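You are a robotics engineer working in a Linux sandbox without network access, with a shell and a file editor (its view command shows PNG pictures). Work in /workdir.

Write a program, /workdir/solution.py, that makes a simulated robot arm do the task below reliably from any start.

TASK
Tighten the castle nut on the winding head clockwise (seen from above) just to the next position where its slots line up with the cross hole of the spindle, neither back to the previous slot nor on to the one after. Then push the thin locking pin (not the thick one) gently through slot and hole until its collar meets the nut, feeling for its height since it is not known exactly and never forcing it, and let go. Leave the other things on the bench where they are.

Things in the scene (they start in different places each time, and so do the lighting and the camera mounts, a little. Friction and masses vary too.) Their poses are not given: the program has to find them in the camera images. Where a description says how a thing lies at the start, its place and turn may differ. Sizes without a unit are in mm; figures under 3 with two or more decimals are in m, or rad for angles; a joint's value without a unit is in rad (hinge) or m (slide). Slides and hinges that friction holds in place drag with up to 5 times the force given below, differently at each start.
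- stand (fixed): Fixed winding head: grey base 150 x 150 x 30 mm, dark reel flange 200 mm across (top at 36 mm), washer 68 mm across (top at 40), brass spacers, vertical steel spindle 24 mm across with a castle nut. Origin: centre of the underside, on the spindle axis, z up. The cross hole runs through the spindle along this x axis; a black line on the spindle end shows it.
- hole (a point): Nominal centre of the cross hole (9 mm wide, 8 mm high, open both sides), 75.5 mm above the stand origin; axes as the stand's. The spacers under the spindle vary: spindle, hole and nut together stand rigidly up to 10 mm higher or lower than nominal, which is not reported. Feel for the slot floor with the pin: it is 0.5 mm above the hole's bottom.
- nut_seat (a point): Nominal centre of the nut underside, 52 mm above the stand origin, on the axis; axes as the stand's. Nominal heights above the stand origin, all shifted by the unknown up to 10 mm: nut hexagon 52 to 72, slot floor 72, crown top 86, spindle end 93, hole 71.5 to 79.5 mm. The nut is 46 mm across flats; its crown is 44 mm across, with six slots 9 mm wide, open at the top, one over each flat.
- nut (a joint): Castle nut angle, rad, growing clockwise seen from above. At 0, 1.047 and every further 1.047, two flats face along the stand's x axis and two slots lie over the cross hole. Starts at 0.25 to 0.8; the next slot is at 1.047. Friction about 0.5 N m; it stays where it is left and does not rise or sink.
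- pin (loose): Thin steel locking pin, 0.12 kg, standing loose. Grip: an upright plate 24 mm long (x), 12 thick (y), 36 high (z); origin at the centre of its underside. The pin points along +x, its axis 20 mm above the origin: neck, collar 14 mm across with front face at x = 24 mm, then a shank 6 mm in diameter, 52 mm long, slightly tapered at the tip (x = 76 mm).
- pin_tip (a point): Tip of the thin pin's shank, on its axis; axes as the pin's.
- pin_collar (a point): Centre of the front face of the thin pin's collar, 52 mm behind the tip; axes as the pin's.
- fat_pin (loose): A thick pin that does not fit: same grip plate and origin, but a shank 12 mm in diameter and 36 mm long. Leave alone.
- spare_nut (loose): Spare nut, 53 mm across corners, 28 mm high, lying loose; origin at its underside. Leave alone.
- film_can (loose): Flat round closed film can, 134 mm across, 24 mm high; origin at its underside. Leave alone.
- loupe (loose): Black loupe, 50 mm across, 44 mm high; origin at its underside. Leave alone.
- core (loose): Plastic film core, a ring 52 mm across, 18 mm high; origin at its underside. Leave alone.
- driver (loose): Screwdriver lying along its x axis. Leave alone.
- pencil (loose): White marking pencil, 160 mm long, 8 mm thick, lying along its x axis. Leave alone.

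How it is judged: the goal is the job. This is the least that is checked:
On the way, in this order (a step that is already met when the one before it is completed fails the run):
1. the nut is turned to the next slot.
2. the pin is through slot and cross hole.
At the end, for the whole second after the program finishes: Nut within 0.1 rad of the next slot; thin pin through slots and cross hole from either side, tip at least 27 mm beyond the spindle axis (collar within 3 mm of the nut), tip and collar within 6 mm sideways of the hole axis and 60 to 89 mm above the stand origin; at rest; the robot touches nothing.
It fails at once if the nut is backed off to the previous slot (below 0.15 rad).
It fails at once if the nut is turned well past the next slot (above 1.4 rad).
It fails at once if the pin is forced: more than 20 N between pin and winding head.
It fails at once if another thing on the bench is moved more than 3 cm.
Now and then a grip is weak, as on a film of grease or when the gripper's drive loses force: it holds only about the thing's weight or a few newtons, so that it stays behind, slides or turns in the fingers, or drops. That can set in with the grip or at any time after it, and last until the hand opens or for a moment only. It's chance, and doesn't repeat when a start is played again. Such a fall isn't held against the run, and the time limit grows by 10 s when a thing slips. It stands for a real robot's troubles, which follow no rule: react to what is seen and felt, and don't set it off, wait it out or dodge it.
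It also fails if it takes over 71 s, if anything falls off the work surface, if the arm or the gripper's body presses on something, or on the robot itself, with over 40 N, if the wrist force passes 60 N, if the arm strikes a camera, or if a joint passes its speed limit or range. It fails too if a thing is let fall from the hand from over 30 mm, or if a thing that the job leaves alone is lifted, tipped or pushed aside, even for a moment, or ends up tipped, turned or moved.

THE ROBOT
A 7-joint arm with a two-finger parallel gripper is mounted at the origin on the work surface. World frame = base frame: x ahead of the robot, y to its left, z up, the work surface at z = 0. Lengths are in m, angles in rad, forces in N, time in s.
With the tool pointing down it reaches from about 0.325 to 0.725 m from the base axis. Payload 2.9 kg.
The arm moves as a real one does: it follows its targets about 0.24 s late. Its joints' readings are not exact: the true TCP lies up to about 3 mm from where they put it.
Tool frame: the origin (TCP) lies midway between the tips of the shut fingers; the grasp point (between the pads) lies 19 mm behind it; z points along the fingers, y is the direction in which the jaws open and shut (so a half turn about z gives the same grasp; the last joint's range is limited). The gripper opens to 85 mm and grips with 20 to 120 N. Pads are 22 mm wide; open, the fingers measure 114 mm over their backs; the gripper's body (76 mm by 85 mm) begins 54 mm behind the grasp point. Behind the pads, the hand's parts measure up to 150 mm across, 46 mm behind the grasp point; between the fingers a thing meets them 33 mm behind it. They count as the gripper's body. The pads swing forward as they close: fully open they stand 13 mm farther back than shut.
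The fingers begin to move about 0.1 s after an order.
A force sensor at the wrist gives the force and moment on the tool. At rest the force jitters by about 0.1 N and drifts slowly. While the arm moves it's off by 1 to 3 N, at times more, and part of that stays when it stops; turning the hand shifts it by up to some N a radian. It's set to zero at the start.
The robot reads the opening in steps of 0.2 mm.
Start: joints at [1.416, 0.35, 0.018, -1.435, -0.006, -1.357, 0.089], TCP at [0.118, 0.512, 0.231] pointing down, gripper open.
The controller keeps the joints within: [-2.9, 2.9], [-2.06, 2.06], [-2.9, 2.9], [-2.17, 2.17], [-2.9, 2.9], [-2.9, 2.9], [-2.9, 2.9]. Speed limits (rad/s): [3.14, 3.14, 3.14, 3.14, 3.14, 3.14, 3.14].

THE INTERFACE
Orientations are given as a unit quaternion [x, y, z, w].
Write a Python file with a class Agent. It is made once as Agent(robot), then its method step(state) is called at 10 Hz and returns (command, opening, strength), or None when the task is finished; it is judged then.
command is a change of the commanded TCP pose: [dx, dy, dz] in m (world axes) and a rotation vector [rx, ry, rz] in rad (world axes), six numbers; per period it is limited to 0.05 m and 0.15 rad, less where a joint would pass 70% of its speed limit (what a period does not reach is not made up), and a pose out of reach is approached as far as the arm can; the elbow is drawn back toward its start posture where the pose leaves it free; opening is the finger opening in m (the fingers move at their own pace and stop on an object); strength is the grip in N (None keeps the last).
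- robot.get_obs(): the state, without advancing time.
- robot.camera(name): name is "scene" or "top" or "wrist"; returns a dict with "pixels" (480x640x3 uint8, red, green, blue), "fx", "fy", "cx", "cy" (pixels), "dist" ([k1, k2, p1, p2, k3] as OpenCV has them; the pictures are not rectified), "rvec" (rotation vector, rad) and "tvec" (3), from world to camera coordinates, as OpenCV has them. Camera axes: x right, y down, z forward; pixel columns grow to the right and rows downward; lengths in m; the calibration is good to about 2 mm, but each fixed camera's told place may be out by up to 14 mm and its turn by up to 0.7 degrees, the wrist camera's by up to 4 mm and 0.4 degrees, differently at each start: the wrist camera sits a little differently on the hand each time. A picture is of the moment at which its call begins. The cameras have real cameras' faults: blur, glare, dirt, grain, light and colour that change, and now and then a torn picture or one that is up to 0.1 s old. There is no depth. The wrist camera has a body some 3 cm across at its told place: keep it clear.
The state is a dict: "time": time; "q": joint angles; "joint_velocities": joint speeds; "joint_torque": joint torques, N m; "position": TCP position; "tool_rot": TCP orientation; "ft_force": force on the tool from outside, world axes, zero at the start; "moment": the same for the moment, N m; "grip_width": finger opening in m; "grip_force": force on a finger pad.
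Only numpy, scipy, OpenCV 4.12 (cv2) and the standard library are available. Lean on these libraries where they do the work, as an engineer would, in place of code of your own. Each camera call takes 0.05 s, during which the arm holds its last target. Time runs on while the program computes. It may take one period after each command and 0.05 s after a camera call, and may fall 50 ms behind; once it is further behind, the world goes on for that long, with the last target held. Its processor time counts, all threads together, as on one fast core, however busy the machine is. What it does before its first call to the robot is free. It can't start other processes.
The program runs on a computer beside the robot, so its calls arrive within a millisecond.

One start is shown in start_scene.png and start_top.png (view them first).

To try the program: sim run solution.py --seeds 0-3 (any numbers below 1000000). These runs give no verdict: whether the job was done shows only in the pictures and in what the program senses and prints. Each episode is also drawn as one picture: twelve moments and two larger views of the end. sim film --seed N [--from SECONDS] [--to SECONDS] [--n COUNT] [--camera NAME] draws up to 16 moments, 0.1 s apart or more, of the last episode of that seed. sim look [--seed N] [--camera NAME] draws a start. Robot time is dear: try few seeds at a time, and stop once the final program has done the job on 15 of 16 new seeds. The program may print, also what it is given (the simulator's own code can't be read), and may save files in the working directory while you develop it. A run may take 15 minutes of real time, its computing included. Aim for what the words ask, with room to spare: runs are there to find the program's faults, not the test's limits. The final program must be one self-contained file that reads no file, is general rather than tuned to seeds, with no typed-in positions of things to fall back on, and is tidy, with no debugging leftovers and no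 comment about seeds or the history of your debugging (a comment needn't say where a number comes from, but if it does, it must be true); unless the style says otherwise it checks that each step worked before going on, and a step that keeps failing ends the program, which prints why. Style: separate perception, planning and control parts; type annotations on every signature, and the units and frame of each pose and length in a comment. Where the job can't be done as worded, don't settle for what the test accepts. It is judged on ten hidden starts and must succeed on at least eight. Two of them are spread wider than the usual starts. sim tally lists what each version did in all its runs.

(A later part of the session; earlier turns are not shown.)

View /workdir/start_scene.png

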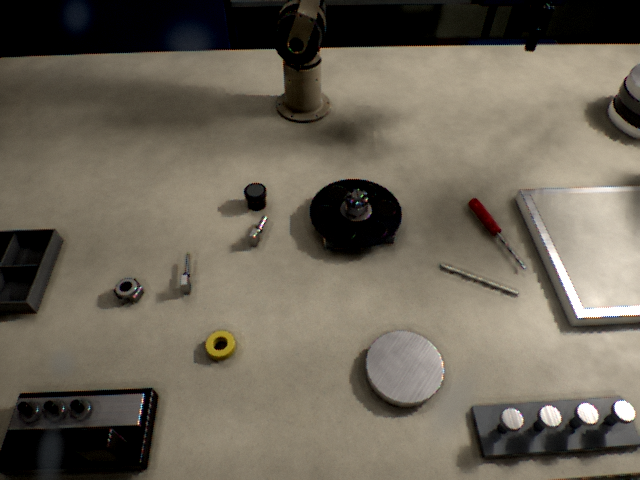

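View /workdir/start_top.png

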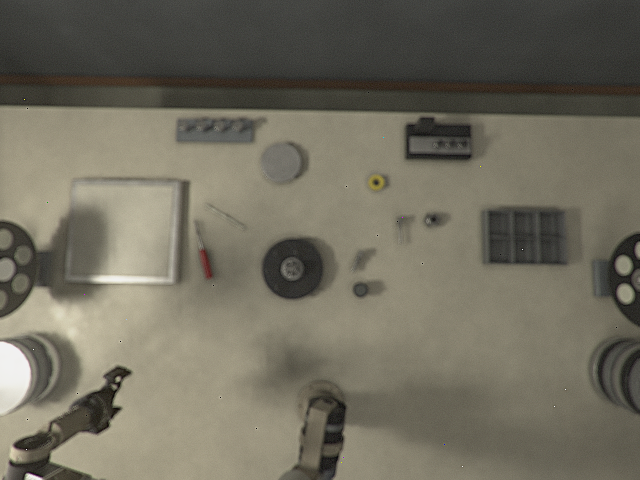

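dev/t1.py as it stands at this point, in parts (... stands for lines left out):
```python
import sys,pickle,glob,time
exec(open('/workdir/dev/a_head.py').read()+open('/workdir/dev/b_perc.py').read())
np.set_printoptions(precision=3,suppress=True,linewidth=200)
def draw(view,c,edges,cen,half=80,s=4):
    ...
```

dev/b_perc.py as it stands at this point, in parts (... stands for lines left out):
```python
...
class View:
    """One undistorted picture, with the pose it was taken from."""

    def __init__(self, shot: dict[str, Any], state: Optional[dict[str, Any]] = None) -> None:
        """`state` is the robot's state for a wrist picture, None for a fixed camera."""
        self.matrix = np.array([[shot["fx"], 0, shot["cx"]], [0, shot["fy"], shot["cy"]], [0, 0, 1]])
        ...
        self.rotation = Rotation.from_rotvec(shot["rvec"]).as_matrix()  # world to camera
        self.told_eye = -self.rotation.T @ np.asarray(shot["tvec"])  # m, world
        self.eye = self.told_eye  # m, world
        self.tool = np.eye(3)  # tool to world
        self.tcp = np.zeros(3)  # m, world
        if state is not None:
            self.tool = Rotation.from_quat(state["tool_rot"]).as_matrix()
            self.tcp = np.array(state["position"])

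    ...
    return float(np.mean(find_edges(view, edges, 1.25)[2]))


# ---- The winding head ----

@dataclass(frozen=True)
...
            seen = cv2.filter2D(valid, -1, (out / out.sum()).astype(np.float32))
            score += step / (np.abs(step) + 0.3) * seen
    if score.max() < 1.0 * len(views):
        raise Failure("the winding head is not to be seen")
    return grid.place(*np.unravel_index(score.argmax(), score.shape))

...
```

```bash
cd /workdir; python3 - <<'E'
a=open('dev/a_head.py').read()
a=a.replace('''  tool   origin at the TCP, z along the fingers, y along the jaws, wrist camera on the +x side
  pin    origin on the shank's axis in the middle of the grip plate, x toward the tip
A yaw is an angle about world z, counter-clockwise seen from above.
''','''  hand   origin at the TCP, x toward the wrist camera's side, y along the jaws, z back up the fingers
  pin    origin on the shank's axis inside the grip plate, x toward the tip, z up when it stands
A yaw is a turn about z, counter-clockwise seen from above; a positive pitch then dips the x axis.

The parts: perception fits edge models of the things to the pictures, planning turns their poses
into poses of the hand, control moves the arm and feels for contact, and Job runs the steps.
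''')
a=a.replace('''def turn_z(yaw: float) -> Array:
    """Rotation matrix about z."""
    c, s = np.cos(yaw), np.sin(yaw)
    return np.array([[c, -s, 0.0], [s, c, 0.0], [0.0, 0.0, 1.0]])
''','''def attitude(yaw: float, pitch: float = 0.0, roll: float = 0.0) -> Array:
    """Rotation matrix of a yaw, pitch and roll (rad)."""
    return Rotation.from_euler("ZYX", [yaw, pitch, roll]).as_matrix()


def hand_attitude(state: State) -> Array:
    """Measured rotation from the hand frame to the world."""
    return Rotation.from_quat(state["tool_rot"]).as_matrix() @ np.diag([1.0, -1.0, -1.0])
''')
a=a.replace('''class Failure(Exception):
    """A step of the job could not be done."""
''','''class Failure(Exception):
    """A step of the job could not be done."""


class Mishap(Exception):
    """The pin slipped, fell or would not go in; it has to be gripped afresh."""
''')
a=a.replace("Array = np.ndarray\n","Array = np.ndarray\nState = dict[str, Any]\n")
a=a.replace("cv2.setNumThreads(1)\n","cv2.setNumThreads(1)\n\nPERIOD = 0.1  # s\nUP = np.array([0.0, 0.0, 1.0])\n")
a=a.replace("COLLAR_BACK, COLLAR_FRONT = 0.020, 0.024\n","COLLAR_BACK, COLLAR_FRONT = 0.020, 0.024\nLYING_PITCH = -0.03  # rad: on its side the pin rests on its collar and the plate's rear edge\n")
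open('dev/a_head.py','w').write(a)

s=open('dev/b_perc.py').read()
s=s[:s.index("# ---- The winding head ----")]
s=s.replace("state: Optional[dict[str, Any]] = None","state: Optional[State] = None")
s=s.replace("self.tool = np.eye(3)  # tool to world","self.hand = np.eye(3)  # hand to world").replace('self.tool = Rotation.from_quat(state["tool_rot"]).as_matrix()','self.hand = hand_attitude(state)').replace("self.tool","self.hand").replace("(m, tool)","(m, hand)")
s+='''def best_placement(view: View, edges: Edges, origins: Array, yaws: Sequence[float]) -> tuple[Array, float]:
    """Of all combinations of world origins (m) and yaws, the one where a model shows best."""
    scores = []
    for yaw in yaws:
        turned = edges.placed(attitude(yaw), np.zeros(3))
        scores.append(view.contrast(replace(turned, points=turned.points + origins[:, None])).mean(axis=1))
    yaw_index, origin_index = np.unravel_index(np.argmax(scores), (len(yaws), len(origins)))
    return origins[origin_index], float(yaws[yaw_index])


# ---- The winding head ----

@dataclass(frozen=True)
class Head:
    """Pose of the winding head."""
    x: float  # m, world: spindle axis
    y: float
    lift: float  # m: height of spindle and nut above nominal
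    hole_yaw: float  # rad, world: cross hole (modulo a half turn)
    slot_yaw: float  # rad, world: a slot of the nut (modulo the slot pitch)

    def point(self, height: float) -> Array:
        """World point (m) on the axis at a nominal height of nut or spindle."""
        return np.array([self.x, self.y, height + self.lift])

    def distance(self, point: Array) -> float:
        """Level distance (m) of a world point from the axis."""
        return float(np.hypot(point[0] - self.x, point[1] - self.y))

    def values(self) -> Array:
        return np.array([self.x, self.y, self.lift, self.hole_yaw, self.slot_yaw])


def nut_model() -> Edges:
    """Slot walls and hexagon, about the axis at nominal height, a slot along x."""
    w, corner = SLOT_HALF_WIDTH, FLAT_RADIUS * np.tan(np.pi / 6)
    sector = Edges.join([
        Edges.line((0.014, w, CROWN_TOP), (0.0215, w, CROWN_TOP), 8, signed=True),
        Edges.line((0.0215, -w, CROWN_TOP), (0.014, -w, CROWN_TOP), 8, signed=True),
        Edges.line((FLAT_RADIUS, -corner, SLOT_FLOOR), (FLAT_RADIUS, corner, SLOT_FLOOR), 8)])
    return Edges.join([sector.placed(attitude(k * SLOT_PITCH), np.zeros(3)) for k in range(6)])


def spindle_model() -> Edges:
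    """The spindle end with its black line, about the axis at nominal height, the line along x."""
    w, z = 0.0008, SPINDLE_TOP
    return Edges.join([Edges.line((-0.01, w, z), (0.01, w, z), 24, signed=True),
                       Edges.line((0.01, -w, z), (-0.01, -w, z), 24, signed=True),
                       Edges.circle(SPINDLE_RADIUS - 0.0004, z, 36, bright_inside=True)])


NUT_EDGES = nut_model()
SPINDLE_EDGES = spindle_model()
REEL_EDGES = Edges.join([Edges.circle(FLANGE_RADIUS - 0.0003, FLANGE_TOP, 90, bright_inside=False),
                         Edges.circle(WASHER_RADIUS - 0.0003, WASHER_TOP, 40, bright_inside=True)])
SLOT_YAWS = np.arange(0, SLOT_PITCH, 0.015)  # rad


def nut_edges(head: Head) -> Edges:
    """World edges of nut and spindle end."""
    return Edges.join([SPINDLE_EDGES.placed(attitude(head.hole_yaw), head.point(0.0)),
                       NUT_EDGES.placed(attitude(head.slot_yaw), head.point(0.0))])


def reel_edges(values: Array, view: View) -> Edges:
    """World edges of flange and washer; `values` are a Head's, then the camera's offset (m, hand)."""
    return REEL_EDGES.placed(np.eye(3), [values[0], values[1], 0.0] - view.hand @ values[5:])


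def head_edges(values: Array, view: View) -> Edges:
    """World edges of the whole head; `values` as for reel_edges."""
    return Edges.join([reel_edges(values, view),
                       nut_edges(Head(*values[:5])).placed(np.eye(3), -view.hand @ values[5:])])


def find_flange(views: Sequence[View], grid: Grid) -> Optional[Array]:
    """World xy (m) of the flange: the disc of its size that is darker than its surround on all sides."""
    half = int(FLANGE_RADIUS / grid.step) + 4
    rows, columns = np.mgrid[-half:half + 1, -half:half + 1]
    beyond = np.hypot(rows, columns) - FLANGE_RADIUS / grid.step
    outer, inner = (beyond > 0.4) & (beyond < 2.5), (beyond > -2.5) & (beyond < -0.4)
    sector = np.floor(np.arctan2(rows, columns) / (np.pi / 4)) % 8
    score = np.zeros((grid.size, grid.size), np.float32)
    for view in views:
        image, valid = view.plan_view(grid, FLANGE_TOP)
        for k in range(8):
            out, inside = ((ring & (sector == k)).astype(np.float32) for ring in (outer, inner))
            step = cv2.filter2D(image, -1, out / out.sum() - inside / inside.sum())
            score += step / (np.abs(step) + 0.3) * cv2.filter2D(valid, -1, out / out.sum())
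    if score.max() < 1.5 * len(views):
        return None
    return grid.place(*np.unravel_index(score.argmax(), score.shape))


def detect_head(view: View, near: Array) -> Optional[Head]:
    """Find the head in a slanting wrist picture; `near` is its rough world xy (m)."""
    centre = find_flange([view], Grid.around(near, 0.16, 0.0025))
    if centre is None:
        return None
    values = fit_edges([view], reel_edges, np.r_[centre, np.zeros(6)],
                       np.array([0.005, 0.005, 0, 0, 0, 0, 0, 0.003]), (10, 6, 3, 2))
    base = np.array([values[0], values[1], -values[7]])
    side = np.cross(UP, view.eye - base)
    side /= np.linalg.norm(side)
    origins = np.array([base + lift * UP + shift * side for lift in np.arange(-0.015, 0.0151, 0.001)
                        for shift in (-0.0006, 0.0, 0.0006)])
    top, values[3] = best_placement(view, SPINDLE_EDGES, origins, np.arange(0, np.pi, 0.04))
    values[2], values[4] = top[2] - base[2], best_placement(view, NUT_EDGES, top[None], SLOT_YAWS)[1]
    values = fit_edges([view], head_edges, values, np.array([0.001, 0.001, 0.002, 0.05, 0.05, 0, 0, 0.002]),
                       (3, 2, 1.5))
    return Head(*values[:5]) if support(view, head_edges(values, view)) > 0.55 else None


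def calibrate(views: Sequence[View], guess: Head) -> Optional[tuple[Head, Array]]:
    """Fit the head to wrist pictures taken at different yaws; also gives the camera's offset (m, hand)."""
    spread = np.array([0.005, 0.005, 0.003, 0.05, 0.05, 0.004, 0.004, 0.004])
    values = fit_edges(views, reel_edges, np.r_[guess.values(), np.zeros(3)], spread, (24, 12, 6, 3))
    values = fit_edges(views, head_edges, values, spread, (3, 2, 1.5))
    if min(support(view, nut_edges(Head(*values[:5])).placed(np.eye(3), -view.hand @ values[5:]))
           for view in views) < 0.5:
        return None
    return Head(*values[:5]), values[5:]


def track_nut(view: View, guess: Head, turned: bool) -> Optional[Head]:
    """Fit nut and spindle alone to a picture from above; `turned` if the nut may have any angle."""
    shifts = np.arange(-0.004, 0.0041, 0.0004)
    origins = guess.point(0.0) + np.array([[x, y, 0.0] for x in shifts for y in shifts])
    top = best_placement(view, SPINDLE_EDGES, origins, [guess.hole_yaw])[0]
    slot_yaw = best_placement(view, NUT_EDGES, top[None], SLOT_YAWS)[1] if turned else guess.slot_yaw
    head = Head(*fit_edges([view], lambda v, _: nut_edges(Head(*v)), np.r_[top, guess.hole_yaw, slot_yaw],
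                           np.array([0.001, 0.001, 0.0, 0.02, 0.02]), (3, 2, 1.5)))
    return head if support(view, nut_edges(head)) > 0.4 else None


def median_head(heads: Sequence[Head]) -> Head:
    """The median of several measurements, which a single faulty picture does not upset."""
    first = heads[0].slot_yaw
    unwrapped = [replace(h, slot_yaw=first + wrap(h.slot_yaw - first, SLOT_PITCH)) for h in heads]
    return Head(*np.median([h.values() for h in unwrapped], axis=0))


# ---- The pins ----

@dataclass(frozen=True)
class Pin:
    """Pose of a pin: in the world, or in the hand frame while it is held."""
    x: float  # m: origin of the pin frame
    y: float
    z: float
    yaw: float  # rad
    pitch: float  # rad
    roll: float  # rad: 0 standing, a quarter turn either way lying on its side
    quality: float = 0.0  # how well the picture bears it out

    @property
    def lying(self) -> bool:
        return abs(self.roll) > np.pi / 4

    def values(self) -> Array:
        return np.array([self.x, self.y, self.z, self.yaw, self.pitch, self.roll])

    def rotation(self) -> Array:
        return attitude(self.yaw, self.pitch, self.roll)

    def point(self, along: float = 0.0) -> Array:
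        """The point (m) on the shank's axis `along` from the origin."""
        return self.values()[:3] + along * self.rotation()[:, 0]

    def local(self, point: Array) -> Array:
        """A point (m) in the pin frame."""
        return self.rotation().T @ (point - self.point())

    def place(self, edges: Edges) -> Edges:
        return edges.placed(self.rotation(), self.point())


def axis_height(lying: bool) -> float:
    """Height (m) of a resting pin's origin above what it rests on."""
    return PLATE_HALF_THICKNESS + 0.0004 if lying else PLATE_BELOW


def rim_model(along: float, radius: float, half_angle: float, eye: Array) -> Edges:
    """The arc of a circle round the shank's axis (pin frame) that is nearest `eye` (m, pin frame)."""
    angles = np.arctan2(eye[2], eye[1]) + np.linspace(-half_angle, half_angle, 8)
    c, s, zero = np.cos(angles), np.sin(angles), np.zeros(8)
    return Edges(np.c_[zero + along, radius * c, radius * s], np.c_[zero, -s, c], np.full(8, False))


def collar_model(shape: PinShape, eye: Array) -> Edges:
    """The collar's rims (pin frame) as seen from `eye` (m, pin frame)."""
    return Edges.join([rim_model(along, shape.collar_radius, 1.1, eye) for along in (COLLAR_BACK, COLLAR_FRONT)])


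def shank_model(shape: PinShape, eye: Array) -> Edges:
    """Outline of the shank (pin frame) as seen from `eye` (m, pin frame)."""
    _, y, z = np.array([0.0, eye[2], -eye[1]]) / np.hypot(eye[1], eye[2]) * shape.shank_radius
    sides = [Edges.line((COLLAR_FRONT + 0.004, k * y, k * z), (shape.tip - 0.003, k * y, k * z), 22)
             for k in (-1, 1)]
    end = rim_model(shape.tip, shape.shank_radius - 0.0005, 0.7, eye if eye[0] < shape.tip else -eye)
    return Edges.join([*sides, end])


def plate_model(eye: Array) -> Edges:
    """The edges of the grip plate (pin frame) that face `eye` (m, pin frame)."""
    bounds = np.array([[-PLATE_HALF_LENGTH, PLATE_HALF_LENGTH], [-PLATE_HALF_THICKNESS, PLATE_HALF_THICKNESS],
                       [-PLATE_BELOW, PLATE_ABOVE]])
    facing = np.c_[eye < bounds[:, 0], eye > bounds[:, 1]]
    parts = []
    for along in range(3):
        a, b = (along + 1) % 3, (along + 2) % 3
        foreshortening = np.hypot(eye[a], eye[b]) / np.linalg.norm(eye)
        count = int(np.ptp(bounds[along]) * foreshortening / 0.0025)
        for i, j in np.ndindex(2, 2):
            if count > 1 and (facing[a, i] or facing[b, j]):
                ends = bounds.T.copy()
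                ends[:, a], ends[:, b] = bounds[a, i], bounds[b, j]
                parts.append(Edges.line(ends[0], ends[1], count))
    return Edges.join(parts)


def small_things(view: View, grid: Grid) -> list[tuple[Array, float]]:
    """Small dark things that lie alone on the bench: world xy (m) and a weight that favours pins."""
    image, valid = view.plan_view(grid, PLATE_BELOW)
    image = cv2.GaussianBlur(image, (0, 0), 1.0)
    width = int(0.04 / grid.step) | 1
    filled = cv2.morphologyEx(image, cv2.MORPH_CLOSE, cv2.getStructuringElement(cv2.MORPH_ELLIPSE, (width, width)))
    bench = np.median(image[valid > 0])
    marks = ((filled - image > 0.14) & (filled > bench - 0.6) & (valid > 0)).astype(np.uint8)
    marks = cv2.morphologyEx(marks, cv2.MORPH_CLOSE, np.ones((5, 5)))
    ring = np.array([heading(k * np.pi / 12)[:2] for k in range(24)])
    things = []
    for outline in cv2.findContours(marks, cv2.RETR_EXTERNAL, cv2.CHAIN_APPROX_NONE)[0]:
        (column, row), radius = cv2.minEnclosingCircle(outline)
        length, area = 2 * radius * grid.step, cv2.contourArea(outline) * grid.step ** 2
        around = sample(image, np.array([column, row]) + (radius + 8) * ring)
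        alone = np.mean(np.abs(around - max(np.median(around), bench - 0.3)) < 0.2)
        if 0.03 < length < 0.25 and area > 0.0003 and alone > 0.5:
            things.append((grid.place(row, column), min(area / 0.02, length) * alone ** 2))
    return things


def edge_field(view: View, grid: Grid, height: float) -> tuple[Array, Array]:
    """Edges in the plan view at `height` (m): cosine and sine of twice their yaw, times their strength."""
    image, valid = view.plan_view(grid, height)
    dx, dy = cv2.Sobel(image, -1, 1, 0, scale=1 / 4), cv2.Sobel(image, -1, 0, 1, scale=1 / 4)
    scale = valid / (dx * dx + dy * dy + 0.1 ** 2)
    return (dy * dy - dx * dx) * scale, -2 * dx * dy * scale


def pin_candidates(view: View, grid: Grid, lying: bool, ground: float, count: int) -> list[Pin]:
    """The places in a picture that look most like the thin pin, resting at the world height `ground` (m)."""
    height = ground + axis_height(lying)
    top, half_width = ((PLATE_HALF_THICKNESS, (PLATE_BELOW + PLATE_ABOVE) / 2) if lying else
                       (PLATE_ABOVE, PLATE_HALF_THICKNESS))
    margin = int(0.1 / grid.step) + 1
    wide = Grid(grid.x0 - margin * grid.step, grid.y0 - margin * grid.step, grid.step, grid.size + 2 * margin)
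    fields = [edge_field(view, wide, level) for level in (height, height + top)]

    def mean_at(field: Array, turn: Array, xs: Sequence[float], ys: Sequence[float]) -> Array:
        """For every place of the pin, the mean of a field over points (m, level, x along the pin)."""
        cells = np.array([(x, y) for x in xs for y in ys]) @ turn.T / grid.step
        total = np.zeros((grid.size, grid.size), np.float32)
        for column, row in np.rint(cells).astype(int) + margin:
            total += field[row:row + grid.size, column:column + grid.size]
        return total / len(cells)

    best = np.full((grid.size, grid.size), -np.inf, np.float32)
    best_yaw = np.zeros_like(best)
    r, along = THIN.shank_radius, np.linspace(0.029, 0.072, 7)
    for yaw in np.linspace(-np.pi, np.pi, 80, endpoint=False):
        # These are positive on edges along the pin and negative on edges across it.
        shank, plate = (cv2.addWeighted(c, np.cos(2 * yaw), s, np.sin(2 * yaw), 0) for c, s in fields)
        turn = attitude(yaw)[:2, :2]
        score = (np.minimum(mean_at(shank, turn, along, [r]), mean_at(shank, turn, along, [-r]))
                 - 0.6 * np.maximum(mean_at(shank, turn, (0.083, 0.092), (-r, r)), 0)
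                 - 0.2 * mean_at(shank, turn, (COLLAR_FRONT, THIN.tip), [0.0])
                 + 0.6 * mean_at(plate, turn, (-0.007, 0.0, 0.007), (-half_width, half_width))
                 - 0.4 * mean_at(plate, turn, (-PLATE_HALF_LENGTH, PLATE_HALF_LENGTH),
                                 (-half_width / 2, half_width / 2)))
        best_yaw[score > best] = yaw
        np.maximum(best, score, out=best)
    pins = []
    for _ in range(count):
        row, column = np.unravel_index(best.argmax(), best.shape)
        pins += [Pin(*grid.place(row, column), height, float(best_yaw[row, column]), LYING_PITCH * lying, roll)
                 for roll in ((-np.pi / 2, np.pi / 2) if lying else (0.0,))]
        cv2.circle(best, (int(column), int(row)), int(0.008 / grid.step), -9.0, -1)
    return pins


def fit_pin(view: View, guess: Pin, shape: PinShape, leaning: bool = False) -> Pin:
    """Refine a pin's world pose; its height and tilt too if it may be `leaning` on something."""
    eye = guess.local(view.eye)
    shank, plate = Edges.join([shank_model(shape, eye), collar_model(shape, eye)]), plate_model(eye)
    whole = Edges.join([shank, plate])
    spread = np.array([0.003, 0.003, 0.01 * leaning, 0.08, 0.2 * leaning, 0.2 * leaning])
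    pin = Pin(*fit_edges([view], lambda v, _: Pin(*v).place(whole), guess.values(), spread,
                         (8, 6, 4, 3, 2, 2) if leaning else (4, 3, 2)))
    return replace(pin, quality=(2 * support(view, pin.place(shank)) + support(view, pin.place(plate))) / 3)


def find_thin_pins(view: View, grid: Grid, rests: Sequence[tuple[bool, float]], count: int) -> list[Pin]:
    """What fits the thin pin better than the thick one, best first; `rests` lists (lying, ground height)."""
    pins = [fit_pin(view, guess, THIN) for lying, ground in rests
            for guess in pin_candidates(view, grid, lying, ground, count)]
    pins = [pin for pin in pins if pin.quality > 0.55 and pin.quality > fit_pin(view, pin, THICK).quality]
    return sorted(pins, key=lambda pin: -pin.quality)


def fit_held_pin(view: View, guess: Pin, spread: Array) -> Pin:
    """Refine the held pin's pose (hand frame). Its quality is that of the edges that show a slip."""
    eye = guess.local(view.hand.T @ (view.eye - view.tcp))
    top = attitude(0.0, 0.0, guess.roll).T @ UP * (PLATE_HALF_THICKNESS if guess.lying else PLATE_ABOVE)
    across = np.cross(top, [0.004, 0.0, 0.0]) / np.linalg.norm(top)
    rear, front = (Edges.line(top + [x, 0, 0] - across, top + [x, 0, 0] + across, 10)
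                   for x in (-PLATE_HALF_LENGTH, PLATE_HALF_LENGTH))
    telltale = Edges.join([collar_model(THIN, eye), rear])
    whole = Edges.join([shank_model(THIN, eye), telltale, front])
    pin = Pin(*fit_edges([view], lambda v, _: Pin(*v).place(whole).placed(view.hand, view.tcp),
                         guess.values(), spread, (6, 4, 3, 2, 1.5)))
    return replace(pin, quality=support(view, pin.place(telltale).placed(view.hand, view.tcp)))


def has_slipped(view: View, held: Pin) -> bool:
    """Whether the pin is no longer where it was in the hand frame."""
    now = fit_held_pin(view, held, np.array([0.003, 0.001, 0.003, 0.01, 0.05, 0.0]))
    return bool(now.quality < 0.55 * held.quality or abs(now.x - held.x) > 0.002
                or abs(now.z - held.z) > 0.003 or abs(now.pitch - held.pitch) > 0.05)


def fit_inserted_pin(view: View, head: Head, yaw: float) -> Pin:
    """World pose of a pin that hangs in the cross hole pointing along `yaw`, however far in it is."""
    pins = []
    for roll in (0.0, -np.pi / 2, np.pi / 2):
        home = Pin(*head.point(SLOT_FLOOR + 0.002) - (FLAT_RADIUS + COLLAR_FRONT) * heading(yaw), yaw, -0.04, roll)
        eye = home.local(view.eye)
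        edges = Edges.join([collar_model(THIN, eye), collar_model(THIN, eye), plate_model(eye)])
        origins = np.array([home.point(along) for along in np.arange(-0.04, 0.002, 0.0005)])
        origin = best_placement(view, edges.placed(home.rotation(), np.zeros(3)), origins, [0.0])[0]
        pin = Pin(*fit_edges([view], lambda v, _: Pin(*v).place(edges), np.r_[origin, home.values()[3:]],
                             np.array([0.001, 0.001, 0.001, 0.03, 0.02, 0.2]), (4, 3, 2)))
        pins.append(replace(pin, quality=support(view, pin.place(edges))))
    return max(pins, key=lambda pin: pin.quality)


'''
open('dev/b_perc.py','w').write(s)
E
cat > dev/c_ctl.py <<'E'
# ======================================================================================
# Planning
# ======================================================================================

NEAREST, FARTHEST = 0.325, 0.725  # m from the base axis, with the hand pointing down
NUT_TOLERANCE = 0.025  # rad between slot and hole
SEATED_DEPTH = THIN.tip - COLLAR_FRONT - FLAT_RADIUS  # m: tip beyond the axis when the collar meets the nut


@dataclass(frozen=True)
class Pose:
    """A pose of the hand. The yaw is not wrapped: it says which way round the last joint goes."""
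    position: Array  # m, world: TCP
    yaw: float  # rad, world
    pitch: float = 0.0  # rad

    def shifted(self, shift: Array) -> "Pose":
        return replace(self, position=self.position + shift)

    def at_height(self, height: float) -> "Pose":
        return self.shifted((height - self.position[2]) * UP)


def bearing(point: Sequence[float]) -> float:
    """Yaw of a world point seen from the base; a hand at this yaw has its last joint centred."""
    return float(np.arctan2(point[1], point[0]))


def within_reach(pose: Pose) -> Pose:
    """The nearest pose that the arm can reach."""
    radius = np.hypot(*pose.position[:2])
    return pose.shifted((np.clip(radius, NEAREST, FARTHEST) - radius) * heading(bearing(pose.position)))


def safe_height(head: Head) -> float:
    """TCP height (m, world) at which the fingers, with the pin, pass over everything."""
    return head.point(SPINDLE_TOP + 0.03)[2]


def overhead_pose(head: Head, eye: Array, yaw: float) -> Pose:
    """The pose that puts the camera, at `eye` (m, hand), right above the nut."""
    return within_reach(Pose(head.point(0.0) - attitude(yaw) @ eye, yaw).at_height(safe_height(head)))


def turn_left(head: Head) -> float:
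    """Clockwise turn (rad) still to go to the next slot; negative if the nut is a little past it."""
    return (head.slot_yaw - head.hole_yaw + 0.15) % SLOT_PITCH - 0.15


def nut_grip(head: Head, near_yaw: float) -> Pose:
    """The pose nearest a yaw that has the pads on two flats of the nut."""
    return Pose(head.point(HEX_BOTTOM + 0.003), near_yaw + wrap(head.slot_yaw + np.pi / 2 - near_yaw, SLOT_PITCH))


def survey_pose(spot: Array, height: float) -> Pose:
    """A pose at a TCP height (m) from which the wrist camera sees round a world xy (m)."""
    yaw = bearing(spot) - np.pi / 2
    return within_reach(Pose(np.r_[spot, height] - 0.015 * heading(yaw), yaw))


def survey_plan(things: Sequence[tuple[Array, float]]) -> list[Pose]:
    """Where to look for the pin: over the densest group of small things, then closely at each one."""
    things = sorted((t for t in things if NEAREST - 0.05 < np.hypot(*t[0]) < FARTHEST + 0.05), key=lambda t: -t[1])
    if not things:
        return []
    spots, weights = np.array([t[0] for t in things]), np.array([t[1] for t in things])
    near = np.linalg.norm(spots[:, None] - spots, axis=2) < 0.16
    group = near[np.argmax(near @ weights)]
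    return [survey_pose(np.average(spots, 0, weights * group), 0.2),
            *(survey_pose(spot, 0.14) for spot in np.vstack([spots[group], spots[~group]]))]


def pin_grip(pin: Pin) -> Pose:
    """The pose that has the pads on the pin's plate and the camera above its shank."""
    yaw = bearing(pin.point()) + wrap(pin.yaw - bearing(pin.point()))
    middle = pin.point() + pin.rotation() @ UP * (PLATE_ABOVE - PLATE_BELOW) / 2
    below = 0.003 if pin.lying else 0.009
    return Pose(middle - attitude(yaw, pin.pitch) @ UP * below, yaw, pin.pitch)


def pin_opening(pin: Pin) -> float:
    """Finger opening (m) that passes the plate and keeps clear of its neighbours."""
    return 0.052 if pin.lying else 0.027


def insertion_yaw(head: Head) -> float:
    """Direction (rad, world) to push the pin in: between slot and hole, away from the base if in reach."""
    outward = bearing(head.point(0.0))
    yaw = outward + wrap(head.hole_yaw + turn_left(head) / 2 - outward, np.pi)
    start = head.point(0.0) - (THIN.tip + FLAT_RADIUS) * heading(yaw)
    return yaw if np.hypot(*start[:2]) > NEAREST - 0.01 else outward + wrap(yaw + np.pi - outward)


def tip_pose(head: Head, held: Pin, yaw: float, depth: float, height: float) -> Pose:
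    """The pose with the held pin along `yaw`, its tip `depth` (m) beyond the axis and `height` (m) above the floor."""
    tip = head.point(SLOT_FLOOR + THIN.shank_radius + height) + depth * heading(yaw)
    return Pose(tip - attitude(yaw - held.yaw) @ held.point(THIN.tip), yaw - held.yaw)


# ======================================================================================
# Control
# ======================================================================================

class Arm:
    """Motions of the arm and gripper. Each is a generator of commands, one per period."""

    def __init__(self, state: State) -> None:
        self.state = state
        self.target = self.measured_pose()
        self.rotation = hand_attitude(state)  # commanded, hand to world
        self.opening = 0.085  # m
        self.strength = 40.0  # N
        self.tare_force = np.zeros(3)  # N, world

    @property
    def position(self) -> Array:
        """Measured TCP (m, world)."""
        return np.array(self.state["position"])

    @property
    def force(self) -> Array:
        """Force on the hand (N, world) since the last tare."""
        return np.array(self.state["ft_force"]) - self.tare_force

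    def measured_pose(self) -> Pose:
        yaw, pitch, _ = Rotation.from_matrix(hand_attitude(self.state)).as_euler("ZYX")
        return Pose(self.position, yaw, pitch)

    def command(self, pose: Pose) -> Command:
        """The command that makes `pose` the target."""
        rotation = attitude(pose.yaw, pose.pitch)
        change = np.r_[pose.position - self.target.position,
                       Rotation.from_matrix(rotation @ self.rotation.T).as_rotvec()]
        self.target, self.rotation = pose, rotation
        return change, self.opening, self.strength

    def hold(self, periods: int) -> Steps:
        for _ in range(periods):
            yield self.command(self.target)

    def tare(self) -> Steps:
        forces = []
        for _ in range(3):
            yield from self.hold(1)
            forces.append(self.state["ft_force"])
        self.tare_force = np.mean(forces, axis=0)

    def move(self, goal: Pose, speed: float = 0.4) -> Steps:
        """Lead the target along a straight line at up to `speed` (m/s)."""
        start = self.target
        shift, turn, tilt = goal.position - start.position, goal.yaw - start.yaw, goal.pitch - start.pitch
        periods = int(np.ceil(max(np.linalg.norm(shift) / speed, np.hypot(turn, tilt) / 1.4) / PERIOD))
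        pace = np.convolve(np.ones(max(periods, 1)), np.ones(2))
        for share in np.cumsum(pace) / pace.sum():
            yield self.command(Pose(start.position + share * shift, start.yaw + share * turn,
                                    start.pitch + share * tilt))

    def come_to_rest(self) -> Steps:
        yield from self.hold(3)
        for _ in range(10):
            last = self.position
            yield from self.hold(1)
            if np.linalg.norm(self.position - last) < 0.0007 and abs(self.state["joint_velocities"][6]) < 0.04:
                break

    def settle(self) -> Steps:
        """Come to rest on the target, making up for motion that was lost at a joint limit."""
        for _ in range(3):
            yield from self.come_to_rest()
            goal = self.target
            twist = Rotation.from_matrix(hand_attitude(self.state) @ self.rotation.T).magnitude()
            if np.linalg.norm(goal.position - self.position) < 0.004 and twist < 0.015:
                return
            measured = self.measured_pose()
            self.target = replace(measured, yaw=goal.yaw + wrap(measured.yaw - goal.yaw))
            self.rotation = hand_attitude(self.state)
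            yield from self.move(goal, 0.2)
        raise Failure("the arm does not reach its target")

    def travel(self, goal: Pose, height: float) -> Steps:
        """Go to `goal` and settle, crossing over no lower than `height` (m, world)."""
        if self.target.position[2] < height - 0.002:
            yield from self.move(self.target.at_height(height), 0.25)
            yield from self.hold(2)
        yield from self.move(goal.at_height(max(height, goal.position[2])))
        if goal.position[2] < height:
            yield from self.hold(1)
            yield from self.move(goal, 0.2)
        yield from self.settle()

    def release(self, opening: float) -> Steps:
        """Open the fingers to `opening` (m)."""
        self.opening = opening
        for _ in range(12):
            yield from self.hold(1)
            if self.state["grip_width"] > opening - 0.002:
                return
        raise Failure("the fingers do not open")

    def grip(self, strength: float) -> Steps:
        """Close the fingers with `strength` (N) until they stop."""
        self.opening, self.strength = 0.0, strength
        yield from self.hold(3)
        for _ in range(8):
            last = self.state["grip_width"]
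            yield from self.hold(1)
            if abs(self.state["grip_width"] - last) < 0.0003:
                return

    def lower_until_touch(self, lowest: float) -> Steps:
        """Go down slowly until something bears on the hand, at most to the TCP height `lowest` (m, world)."""
        yield from self.tare()
        while self.force[2] < 2.5 and self.target.position[2] > lowest:
            yield self.command(self.target.shifted(-0.0013 * UP))
        if self.force[2] >= 2.5:
            yield self.command(self.target.at_height(self.position[2]))
        yield from self.hold(3)

    def wrench(self, turn: float) -> Steps:
        """Grip the nut between the open fingers and turn it clockwise by `turn` (rad), yielding to its axis."""
        yield from self.tare()
        start, trim = self.target, np.zeros(3)
        pace = np.convolve(np.ones(int(abs(turn) / 0.045) + 1), np.ones(3))
        closing, tightening, catching_up = 5, 3, 8  # periods
        shares = np.r_[np.zeros(closing + tightening), np.cumsum(pace) / pace.sum(), np.ones(catching_up)]
        self.opening = 0.0
        for period, share in enumerate(shares):
            self.strength = 20.0 if period < closing else 110.0
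            position = start.position
            if period >= closing - 1:
                # The servos wind up against any standing error, so the target follows the hand.
                trim += 3e-6 * self.force
                position = position + np.clip(self.position - position + 6e-5 * self.force + trim, -0.006, 0.006)
            if np.linalg.norm(self.force) > 42.0:
                break
            yield self.command(Pose(position, start.yaw - share * turn))


class Inserter:
    """Guides the held pin's tip down into the slot and through the hole by feel."""

    def __init__(self, arm: Arm, head: Head, held: Pin, yaw: float) -> None:
        self.arm, self.head, self.held, self.yaw = arm, head, held, yaw
        self.forward, self.left = heading(yaw), heading(yaw + np.pi / 2)  # world

    def tip(self) -> Array:
        """The measured tip (m): beyond the spindle axis, left of the hole, above the expected slot floor."""
        tip = self.arm.position + hand_attitude(self.arm.state) @ self.held.point(THIN.tip)
        return attitude(self.yaw).T @ (tip - self.head.point(SLOT_FLOOR + THIN.shank_radius))

    def nudge(self, forward: float, left: float, up: float) -> Command:
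        """Shift the target (m), provided that the pin is still between the fingers."""
        if self.arm.state["grip_width"] < PLATE_HALF_THICKNESS:
            raise Mishap("the pin fell from the fingers")
        return self.arm.command(self.arm.target.shifted(forward * self.forward + left * self.left + up * UP))

    def aim(self) -> Array:
        """Where the target puts the tip, in the terms of tip()."""
        return self.tip() + attitude(self.yaw).T @ (self.arm.target.position - self.arm.position)

    @staticmethod
    def give(force: float) -> float:
        """How far (m) to yield in one period to a force (N) across the pin."""
        return float(np.clip(6e-5 * (force - np.clip(force, -0.4, 0.4)), -0.0003, 0.0003))

    def feel_floor(self) -> Steps:
        """Lower the tip in the slot until it touches, and stop just above. Returns the floor's height (m)."""
        arm = self.arm
        yield from arm.tare()
        level, onset = 0.0, None  # N: the upward force without contact; m: where it began to rise
        while self.aim()[2] > -0.006:
            height, side, lift = self.tip()[2], arm.force @ self.left, arm.force[2] - level
            if lift > 0.35:
                onset = height if onset is None else onset
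            else:
                level, onset = level + 0.1 * lift, None
            if onset is not None and lift > (0.8 if height < 0.005 else 3.0):
                yield self.nudge(0.0, 0.0, onset + 0.0003 - self.aim()[2])
                return onset
            depth, _, aim_height = self.aim()
            slant = -0.0155 - 0.25 * max(aim_height, 0.0) - depth  # going forward too keeps the joints from sticking
            sideways = self.give(side) if abs(side) > 0.6 else -0.1 * self.tip()[1]
            yield self.nudge(float(np.clip(slant, -0.0004, 0.0004)), sideways,
                             -0.0009 if aim_height > 0.0035 else -0.00025)
        raise Mishap("the slot floor was not felt")

    def push(self) -> Steps:
        """Push the pin on until it meets resistance, yielding across it. Returns the tip's depth (m) there."""
        arm = self.arm
        while self.aim()[0] < SEATED_DEPTH + 0.005:
            entering, seating = self.tip()[0] < -0.009, self.aim()[0] > SEATED_DEPTH - 0.002
            if -arm.force @ self.forward > (2.0 if entering else 3.5) or np.linalg.norm(arm.force) > 8.0:
                break
            yield self.nudge(0.0003 if entering or seating else 0.0008,
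                             self.give(arm.force @ self.left), self.give(arm.force[2]))
        depth = self.tip()[0]
        yield self.nudge(depth - 0.0003 - self.aim()[0], 0.0, 0.0)
        yield from arm.hold(3)
        return depth

    def draw_back(self, depth: float) -> Steps:
        """Pull the tip back to `depth` (m beyond the axis), yielding across the pin."""
        while self.aim()[0] > depth:
            yield self.nudge(-0.001, self.give(self.arm.force @ self.left), self.give(self.arm.force[2]))
        yield from self.arm.hold(3)


# ======================================================================================
# The job
# ======================================================================================

PIN_GRIP = 70.0  # N
BENCH = Grid.around((0.45, 0.0), 0.55, 0.002)  # covers all that the arm can reach ahead of it


class Job:
    """The steps of the task, each checked before the next."""

    def __init__(self, robot: Any, arm: Arm) -> None:
        self.robot, self.arm = robot, arm
        self.camera_offset = np.zeros(3)  # m, hand: error of the wrist camera's told place
        self.eye = np.zeros(3)  # m, hand: the wrist camera
        self.head = Head(0.0, 0.0, 0.0, 0.0, 0.0)
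        self.held: Optional[Pin] = None  # hand frame: the pin as it was gripped
        self.last_held_at = np.zeros(3)  # m, world: TCP when the pin was last known to be in the fingers
        self.rest: Optional[Pose] = None  # where the pin was last taken from the bench

    def say(self, message: str) -> None:
        print(f"{self.arm.state['time']:5.1f} s  {message}")

    def look(self) -> View:
        state = self.robot.get_obs()
        return View(self.robot.camera("wrist"), state).correct(self.camera_offset)

    def travel(self, goal: Pose) -> Steps:
        yield from self.arm.travel(goal, safe_height(self.head))

    def run(self) -> Steps:
        scene = View(self.robot.camera("scene"))
        yield from self.locate_head(scene)
        yield from self.tighten_nut()
        pin = yield from self.search_pin(survey_plan(small_things(scene, BENCH)), fallen=False)
        for _ in range(4):
            try:
                if pin is not None:
                    yield from self.pick_pin(pin)
                    yield from self.insert_pin()
                yield from self.confirm_pin()
                return
            except Mishap as mishap:
                self.say(str(mishap))
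                pin = yield from self.recover_pin()
        raise Failure("the pin could not be put in")

    # ---- The nut ----

    def locate_head(self, scene: View) -> Steps:
        """Find the head, then measure it and the wrist camera's offset from two sides."""
        arm = self.arm
        for _ in range(3):
            near = find_flange([scene, View(self.robot.camera("top"))], Grid.around((0.45, 0.0), 0.5, 0.006))
            if near is not None:
                break
            scene = View(self.robot.camera("scene"))
        else:
            raise Failure("the winding head is not to be seen")
        yaw = arm.target.yaw
        yield from arm.travel(within_reach(Pose(np.r_[near, 0.17] - 0.01 * heading(yaw), yaw)), 0.0)
        first = []
        for _ in range(6):
            view = self.look().hide_fingers()
            head = detect_head(view, near)
            if head is not None:
                first.append((view, head))
            if len(first) == 2:
                break
            yield from arm.hold(1)
        else:
            raise Failure("the wrist camera does not make out the nut")
        self.head, self.eye = head, view.hand.T @ (view.eye - view.tcp)
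        yield from self.travel(overhead_pose(head, self.eye, yaw - np.copysign(1.4, yaw - bearing(near))))
        for attempt in range(4):
            fit = calibrate([first[0][0], first[1][0], self.look().hide_fingers(), self.look().hide_fingers()],
                            first[attempt % 2][1])
            if fit is not None:
                self.head, self.camera_offset = fit
                return
            yield from arm.hold(1)
        raise Failure("the views of the winding head do not agree")

    def measure_nut(self, turned: bool) -> Steps:
        """Update the head from three wrist pictures; `turned` if the nut may have any angle."""
        heads = []
        for _ in range(8):
            head = track_nut(self.look(), self.head, turned)
            if head is not None:
                heads.append(head)
            if len(heads) == 3:
                self.head = median_head(heads)
                return
            yield from self.arm.hold(1)
        raise Failure("the wrist camera does not make out the nut")

    def tighten_nut(self) -> Steps:
        arm = self.arm
        yield from self.measure_nut(turned=True)
        self.say(f"the nut is {turn_left(self.head):.3f} rad before the next slot")
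        for _ in range(4):
            turn = turn_left(self.head)
            grip = nut_grip(self.head, arm.target.yaw)
            arm.opening = 0.068
            yield from self.travel(grip.at_height(safe_height(self.head)))
            yield from arm.move(grip, 0.15)
            yield from arm.settle()
            yield from arm.wrench(turn)
            yield from arm.release(0.068)
            yield from self.travel(overhead_pose(self.head, self.eye, arm.target.yaw))
            yield from self.measure_nut(turned=True)
            self.say(f"nut turned: the slot is {turn_left(self.head):+.3f} rad from the hole")
            if abs(turn_left(self.head)) < NUT_TOLERANCE:
                return
        raise Failure("the nut's slot does not come to lie over the hole")

    # ---- Getting the pin ----

    def search_pin(self, surveys: Sequence[Pose], fallen: bool) -> Steps:
        """Look from one pose after another. Returns the thin pin's world pose, with the hand above it."""
        rests = [(False, 0.0), (True, 0.0), (False, FLANGE_TOP), (True, FLANGE_TOP)] if fallen else [(False, 0.0)]
        for survey in surveys[:6]:
            self.arm.opening = 0.085
            yield from self.travel(survey)
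            view = self.look()
            grid = Grid.around(survey.position + 0.015 * heading(survey.yaw), 0.2, 0.00125)
            guesses = [pin for pin in find_thin_pins(view, grid, rests, 4 if fallen else 8) if self.plausible(pin)]
            for guess in guesses[:2]:
                pin = yield from self.inspect_pin(guess, fallen)
                if pin is not None:
                    return pin
        raise Failure("the thin pin is not to be found")

    def plausible(self, pin: Pin) -> bool:
        """Whether a pin could rest at this world pose and be gripped there."""
        distance, on_flange = self.head.distance(pin.point()), pin.z > FLANGE_TOP
        in_reach = NEAREST - 0.03 < np.hypot(pin.x, pin.y) < FARTHEST + 0.02
        return in_reach and (0.055 < distance < FLANGE_RADIUS + 0.03 if on_flange else distance > FLANGE_RADIUS)

    def inspect_pin(self, guess: Pin, fallen: bool) -> Steps:
        """Take a close look from above. Returns the pin's world pose, or None if it is not the thin pin."""
        self.arm.opening = pin_opening(guess)
        grip = pin_grip(guess)
        height = guess.z + 0.045 if self.head.distance(guess.point()) > FLANGE_RADIUS else safe_height(self.head)
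        hover = Pose(grip.position, grip.yaw).at_height(height)
        if self.arm.target.position[2] < height and np.linalg.norm((hover.position - self.arm.position)[:2]) < 0.01:
            yield from self.arm.travel(hover, height)
        else:
            yield from self.travel(hover)
        ground = guess.z - axis_height(guess.lying)
        rests = [(False, ground), (True, ground)] if fallen else [(guess.lying, ground)]
        for _ in range(3):
            view = self.look()
            pins = find_thin_pins(view, Grid.around(guess.point(), 0.02, 0.00075), rests, 2)
            if fallen:
                leaning = [fit_pin(view, pin, THIN, leaning=True) for pin in [guess, *pins[:2]]]
                pins += [replace(pin, quality=pin.quality - 0.05) for pin in leaning]
            pin = max(pins, key=lambda p: p.quality, default=None)
            if pin is not None and pin.quality > 0.64:
                return pin
            yield from self.arm.hold(1)
        return None

    def pick_pin(self, pin: Pin) -> Steps:
        arm, grip = self.arm, pin_grip(pin)
        grip = replace(grip, yaw=arm.target.yaw + wrap(grip.yaw - arm.target.yaw))
        self.last_held_at = grip.position
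        if pin.z < FLANGE_TOP:
            self.rest = Pose(grip.position, grip.yaw)
        yield from arm.release(pin_opening(pin))
        yield from arm.move(grip.at_height(arm.target.position[2]), 0.1)
        if pin.lying:
            yield from arm.move(grip.shifted(0.008 * UP), 0.1)
            yield from arm.settle()
            yield from arm.lower_until_touch(grip.position[2] - 0.008)
            yield from arm.move(arm.target.shifted(0.003 * UP))
        else:
            yield from arm.move(grip, 0.12)
        yield from arm.settle()
        yield from arm.grip(PIN_GRIP)
        self.held = None
        width = PLATE_BELOW + PLATE_ABOVE if pin.lying else 2 * PLATE_HALF_THICKNESS
        if abs(arm.state["grip_width"] - width) > 0.004:
            yield from arm.release(pin_opening(pin))
            raise Mishap("the fingers did not close on the plate")
        self.held = self.measure_held(pin)
        self.say(f"pin gripped {'lying' if pin.lying else 'standing'}")
        yield from self.carry(arm.move(arm.target.shifted(0.04 * UP), 0.12))
        yield from self.carry(arm.hold(3))
        self.check_held()

    def measure_held(self, pin: Pin) -> Pin:
        """Pose in the hand frame of the pin just gripped at the world pose `pin`."""
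        hand = hand_attitude(self.arm.state)
        x, _, z = hand.T @ (pin.point() - self.arm.position)
        pitch = pin.pitch - self.arm.measured_pose().pitch
        roll = np.copysign(np.pi / 2, pin.roll) if pin.lying else 0.0
        centred = Pin(x, -np.sin(roll) * (PLATE_BELOW - PLATE_ABOVE) / 2, z, 0.0, pitch, roll)
        spread = np.array([0.002, 0.001, 0.0, 0.005, 0.0, 0.0])
        fits = [fit_held_pin(self.look(), centred, spread) for _ in range(3)]
        return Pin(*np.median([[*fit.values(), fit.quality] for fit in fits], axis=0))

    def carry(self, motion: Steps) -> Steps:
        """Run a motion, and stop it if the pin leaves the fingers."""
        for command in motion:
            yield command
            if self.arm.state["grip_width"] < PLATE_HALF_THICKNESS:
                raise Mishap("the pin fell from the fingers")
            self.last_held_at = self.arm.position

    def check_held(self) -> None:
        if all(has_slipped(self.look(), self.held) for _ in range(3)):
            raise Mishap("the pin has slipped in the fingers")

    # ---- Putting it in ----

    def insert_pin(self) -> Steps:
        """Carry the pin to the slot, feel for the floor, push it in and let go."""
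        arm = self.arm
        for _ in range(3):
            yaw = insertion_yaw(self.head)
            above = tip_pose(self.head, self.held, yaw, -0.021, CROWN_TOP - SLOT_FLOOR + 0.007)
            if np.linalg.norm(above.position - arm.position) > 0.04:
                yield from self.carry(self.travel(above))
            else:
                yield from self.carry(arm.travel(above, above.position[2]))
            self.check_held()
            yield from self.measure_nut(turned=False)
            inserter = Inserter(arm, self.head, self.held, yaw)
            floor = yield from inserter.feel_floor()
            self.say(f"touched {floor * 1e3:+.1f} mm from where the slot floor was seen")
            if floor > 0.006:
                continue
            depth = yield from inserter.push()
            for rise in (0.0006, -0.0012):
                if depth > SEATED_DEPTH - 0.002:
                    break
                self.say(f"the pin sticks with its tip {depth * 1e3:+.1f} mm from the axis")
                yield from inserter.draw_back(depth - 0.003)
                yield inserter.nudge(0.0, 0.0, rise)
                depth = yield from inserter.push()
            if depth > SPINDLE_RADIUS / 2:
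                self.say(f"pin pushed in: its tip is {depth * 1e3:.1f} mm beyond the axis")
                yield from arm.release(pin_opening(self.held))
                self.held = None
                return
            yield from inserter.draw_back(-0.018)
        raise Mishap("the pin does not go into the hole")

    def view_inserted(self) -> Steps:
        """Look down on the hole. Returns the world pose of the pin in it, or None."""
        yaw = insertion_yaw(self.head)
        yield from self.travel(Pose(self.head.point(0.0) - 0.06 * heading(yaw), yaw).at_height(safe_height(self.head)))
        yield from self.measure_nut(turned=False)
        pins = sorted((fit_inserted_pin(self.look(), self.head, yaw) for _ in range(3)), key=lambda p: p.quality)
        return pins[-1] if pins[-1].quality > 0.55 else None

    def confirm_pin(self) -> Steps:
        """See that the pin is home, and push it on if it is not."""
        arm = self.arm
        for _ in range(3):
            pin = yield from self.view_inserted()
            if pin is None:
                raise Mishap("the pin is not in the hole")
            gap = self.head.distance(pin.point(COLLAR_FRONT)) - FLAT_RADIUS
            self.say(f"the collar is {gap * 1e3:.1f} mm from the nut, the slot {turn_left(self.head):+.3f} rad "
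                     "from the hole")
            if gap < 0.0015:
                return
            yaw = insertion_yaw(self.head)
            grip = Pose(pin_grip(pin).position, yaw)
            yield from arm.release(pin_opening(pin))
            yield from self.travel(grip)
            yield from arm.tare()
            yield from arm.grip(20.0)
            x, y, z = hand_attitude(arm.state).T @ (pin.point() - arm.position)
            yield from Inserter(arm, self.head, Pin(x, y, z, 0.0, 0.0, pin.roll), yaw).push()
            yield from arm.release(pin_opening(pin))
        raise Failure("the pin's collar does not come up to the nut")

    def recover_pin(self) -> Steps:
        """Get ready to grip the pin afresh. Returns its world pose, or None if it hangs in the hole."""
        arm, held = self.arm, self.held
        self.held = None
        if held is not None and arm.state["grip_width"] > PLATE_HALF_THICKNESS:
            try:
                yield from self.carry(self.set_down(held))
                place = Pin(*self.rest.position[:2], axis_height(held.lying), self.rest.yaw, 0.0, held.roll)
                pin = yield from self.inspect_pin(place, fallen=False)
                if pin is not None:
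                    return pin
            except Mishap as mishap:
                self.say(str(mishap))
        spot = self.last_held_at
        if self.head.distance(spot) < FLANGE_RADIUS + 0.01:
            arm.opening = 0.052
            pin = yield from self.view_inserted()
            if pin is not None and self.head.distance(pin.point()) < THIN.tip + SPINDLE_RADIUS / 2:
                return None
        things = small_things(View(self.robot.camera("scene")), BENCH)
        things.sort(key=lambda thing: np.linalg.norm(thing[0] - spot[:2]))
        surveys = [survey_pose(spot[:2], 0.17), *(survey_pose(place, 0.14) for place, _ in things)]
        return (yield from self.search_pin(surveys, fallen=True))

    def set_down(self, held: Pin) -> Steps:
        """Put the pin back where it stood, feeling for the bench, and let go."""
        arm = self.arm
        height = axis_height(held.lying) - held.z
        above = self.rest.at_height(height + 0.028)
        if np.linalg.norm((above.position - arm.position)[:2]) > 0.01:
            yield from self.travel(above)
        else:
            yield from arm.travel(above, 0.0)
        yield from arm.lower_until_touch(max(height - 0.002, 0.002))
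        yield from arm.release(pin_opening(held))


class Agent:
    """Steps through the job, one command per period."""

    def __init__(self, robot: Any) -> None:
        self.arm = Arm(robot.get_obs())
        self.job = Job(robot, self.arm)
        self.steps = self.job.run()

    def step(self, state: State) -> Optional[Command]:
        self.arm.state = state
        try:
            return next(self.steps)
        except StopIteration:
            self.job.say("done")
        except Failure as failure:
            self.job.say(f"giving up: {failure}")
        return None
E
cat > dev/d_rec.py <<'E'


# ---- dev recording wrapper ----
import pickle, time, traceback, sys
class _Rec:
    def __init__(s,r): s.r=r; s.pics=[]
    def get_obs(s): return s.r.get_obs()
    def camera(s,n):
        st=s.r.get_obs(); c=s.r.camera(n)
        f=sys._getframe(1); names=[]
        while f and len(names)<3: names.append(f.f_code.co_name); f=f.f_back
        s.pics.append((n+':'+[x for x in names if x not in('look','<genexpr>')][0],c,st)); return c
_A=Agent
_hs=has_slipped
def has_slipped(view,held):
    now=fit_held_pin(view, held, np.array([0.003, 0.001, 0.003, 0.01, 0.05, 0.0]))
    print('     held',np.round(held.values()[:5]*1e3,1),round(held.quality,2),'->',np.round((now.values()-held.values())[:5]*1e3,1),round(now.quality,2)); return _hs(view,held)
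_ft=find_thin_pins
def find_thin_pins(*a):
    r=_ft(*a); print('     pins',[(round(p.x,3),round(p.y,3),round(p.z,3),round(p.yaw,2),round(p.roll,1),round(p.quality,2)) for p in r][:4]); return r
_fi=fit_inserted_pin
def fit_inserted_pin(v,h,y):
    p=_fi(v,h,y); print('     ins q %.2f gap %.1f roll %.2f'%(p.quality,(h.distance(p.point(COLLAR_FRONT))-FLAT_RADIUS)*1e3,p.roll)); return p
np.set_printoptions(legacy='1.25',suppress=True)
def inject(s,c,tag): return c
class Agent(_A):
    def __init__(s,robot): s.rec=_Rec(robot); s.log=[]; super().__init__(s.rec)
    def step(s,st):
        try: c=super().step(st)
        except Exception: print(traceback.format_exc()); c=None
        if c is None:
            h=s.job.head; name='/workdir/data/r_%d_%d.pkl'%(h.x*1e3,h.y*1e3); print(name,np.round(h.values(),4),np.round(s.job.camera_offset*1e3,1))
            pickle.dump((s.rec.pics,s.log,s.job.head.values(),s.job.camera_offset),open(name,'wb')); return None
        g=s.steps; names=[]
        while g is not None and hasattr(g,'gi_code'): names.append(g.gi_code.co_name); g=g.gi_yieldfrom
        tag='/'.join(names[1:]); s.log.append((st,s.arm.target.position,s.arm.target.yaw,tag[-22:]))
        return inject(s,c,tag)
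E
cat > dev/build.sh <<'E'
cd /workdir; cat dev/a_head.py dev/b_perc.py dev/c_ctl.py > solution.py; cat solution.py dev/d_rec.py > dev/rec.py
E
sh dev/build.sh; sim run dev/rec.py --seeds 2-4
```

```text
seed 2: stopped at 81.00 s: out of time (81.0 s, 0.7 s of it while the program computed)
  peaks (forces smoothed over 0.04 s; joint_speed as a share of its limit): {'wrist_N': 20.59, 'joint_speed': 0.57}
  printed:
      5.3 s  the nut is 0.383 rad before the next slot
     12.9 s  nut turned: the slot is +0.004 rad from the hole
         pins [(0.492, -0.092, 0.02, -2.85, 0.0, 0.7), (0.598, -0.16, 0.02, -2.95, 0.0, 0.57)]
         pins [(0.493, -0.095, 0.02, -2.85, 0.0, 0.77)]
     20.0 s  pin gripped standing
         held [-0.2  1.5 11.2  0.2  0.9] 0.71 -> [  1.2  -1.1   0.6  13.2 -24.7] 0.75
         held [-0.2  1.5 11.2  0.2  0.9] 0.71 -> [  1.2  -2.    1.3  15.9 -55.9] 0.68
         held [-0.2  1.5 11.2  0.2  0.9] 0.71 -> [  1.2  -2.1   1.3  18.6 -55.9] 0.7
         held [-0.2  1.5 11.2  0.2  0.9] 0.71 -> [  1.2  -2.9   1.3  44.1 -54.2] 0.64
     25.1 s  the pin has slipped in the fingers
         pins [(0.493, -0.096, 0.02, -2.85, 0.0, 0.8)]
     35.7 s  pin gripped standing
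         held [-0.1  1.4 10.5  1.4 -2. ] 0.71 -> [  1.3  -0.1   1.3  -2.4 -50. ] 0.67
         held [-0.1  1.4 10.5  1.4 -2. ] 0.71 -> [  1.1  -1.5   1.6  15.5 -31.2] 0.69
     47.0 s  the slot floor was not felt
         pins [(0.492, -0.098, 0.02, -2.85, 0.0, 0.8)]
     57.6 s  pin gripped standing
     58.5 s  the pin fell from the fingers
         pins [(0.491, -0.099, 0.02, -2.87, 0.0, 0.77), (0.583, -0.165, 0.02, -2.98, 0.0, 0.57)]
         pins [(0.491, -0.1, 0.02, -2.86, 0.0, 0.78), (0.491, -0.1, 0.006, -2.85, 1.6, 0.59), (0.491, -0.1, 0.006, -2.85, -1.6, 0.59)]
     65.2 s  pin gripped standing
         held [-0.2  1.4 10.4  1.2 -1.8] 0.67 -> [  1.2  -0.1   1.2  -0.5 -38.7] 0.7
         held [-0.2  1.4 10.4  1.2 -1.8] 0.67 -> [  1.2  -2.5   1.5  37.8 -34.6] 0.75
     75.3 s  touched -1.8 mm from where the slot floor was seen
seed 3: ran (20.98 s, 0.13 s of it while the program computed)
  peaks (forces smoothed over 0.04 s; joint_speed as a share of its limit): {'wrist_N': 18.73, 'joint_speed': 0.51}
  printed:
      5.0 s  the nut is 0.558 rad before the next slot
     12.9 s  nut turned: the slot is +0.006 rad from the hole
         pins [(0.667, -0.22, 0.02, 2.88, 0.0, 0.71)]
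     19.7 s  giving up: the arm does not reach its target
    /workdir/data/r_545_99.pkl [ 0.5457  0.0992 -0.0077  0.0899  0.0964] [-0.4  0.9 -1.6]
seed 4: ran (42.55 s, 0.15 s of it while the program computed)
  peaks (forces smoothed over 0.04 s; joint_speed as a share of its limit): {'wrist_N': 18.28, 'joint_speed': 0.5}
  printed:
      5.5 s  the nut is 0.589 rad before the next slot
     13.9 s  nut turned: the slot is +0.009 rad from the hole
         pins [(0.496, -0.246, 0.02, -3.12, 0.0, 0.8)]
         pins [(0.496, -0.246, 0.02, -3.11, 0.0, 0.81)]
     20.8 s  pin gripped standing
         held [ 0.6  0.3 10.7  1.1  0.8] 0.81 -> [  0.6  -0.2   0.7   1.8 -13.8] 0.81
         held [ 0.6  0.3 10.7  1.1  0.8] 0.81 -> [  0.4  -0.2   0.9  -8.  -15.2] 0.9
     30.6 s  touched -0.5 mm from where the slot floor was seen
     38.9 s  pin pushed in: its tip is 29.1 mm beyond the axis
         ins q 0.86 gap 0.3 roll 0.01
         ins q 0.86 gap 0.4 roll 0.01
         ins q 0.86 gap 0.4 roll 0.01
     41.0 s  the collar is 0.3 mm from the nut, the slot +0.013 rad from the hole
     41.0 s  done
    /workdir/data/r_659_20.pkl [0.6591 0.0203 0.0027 2.6373 0.5558] [-0.5  0.8  3.3]
seed 2 drawn, picture: /workdir/pics/film_8_2.png
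seed 3 drawn, picture: /workdir/pics/film_8_3.png
seed 4 drawn, picture: /workdir/pics/film_8_4.png
3 run
```

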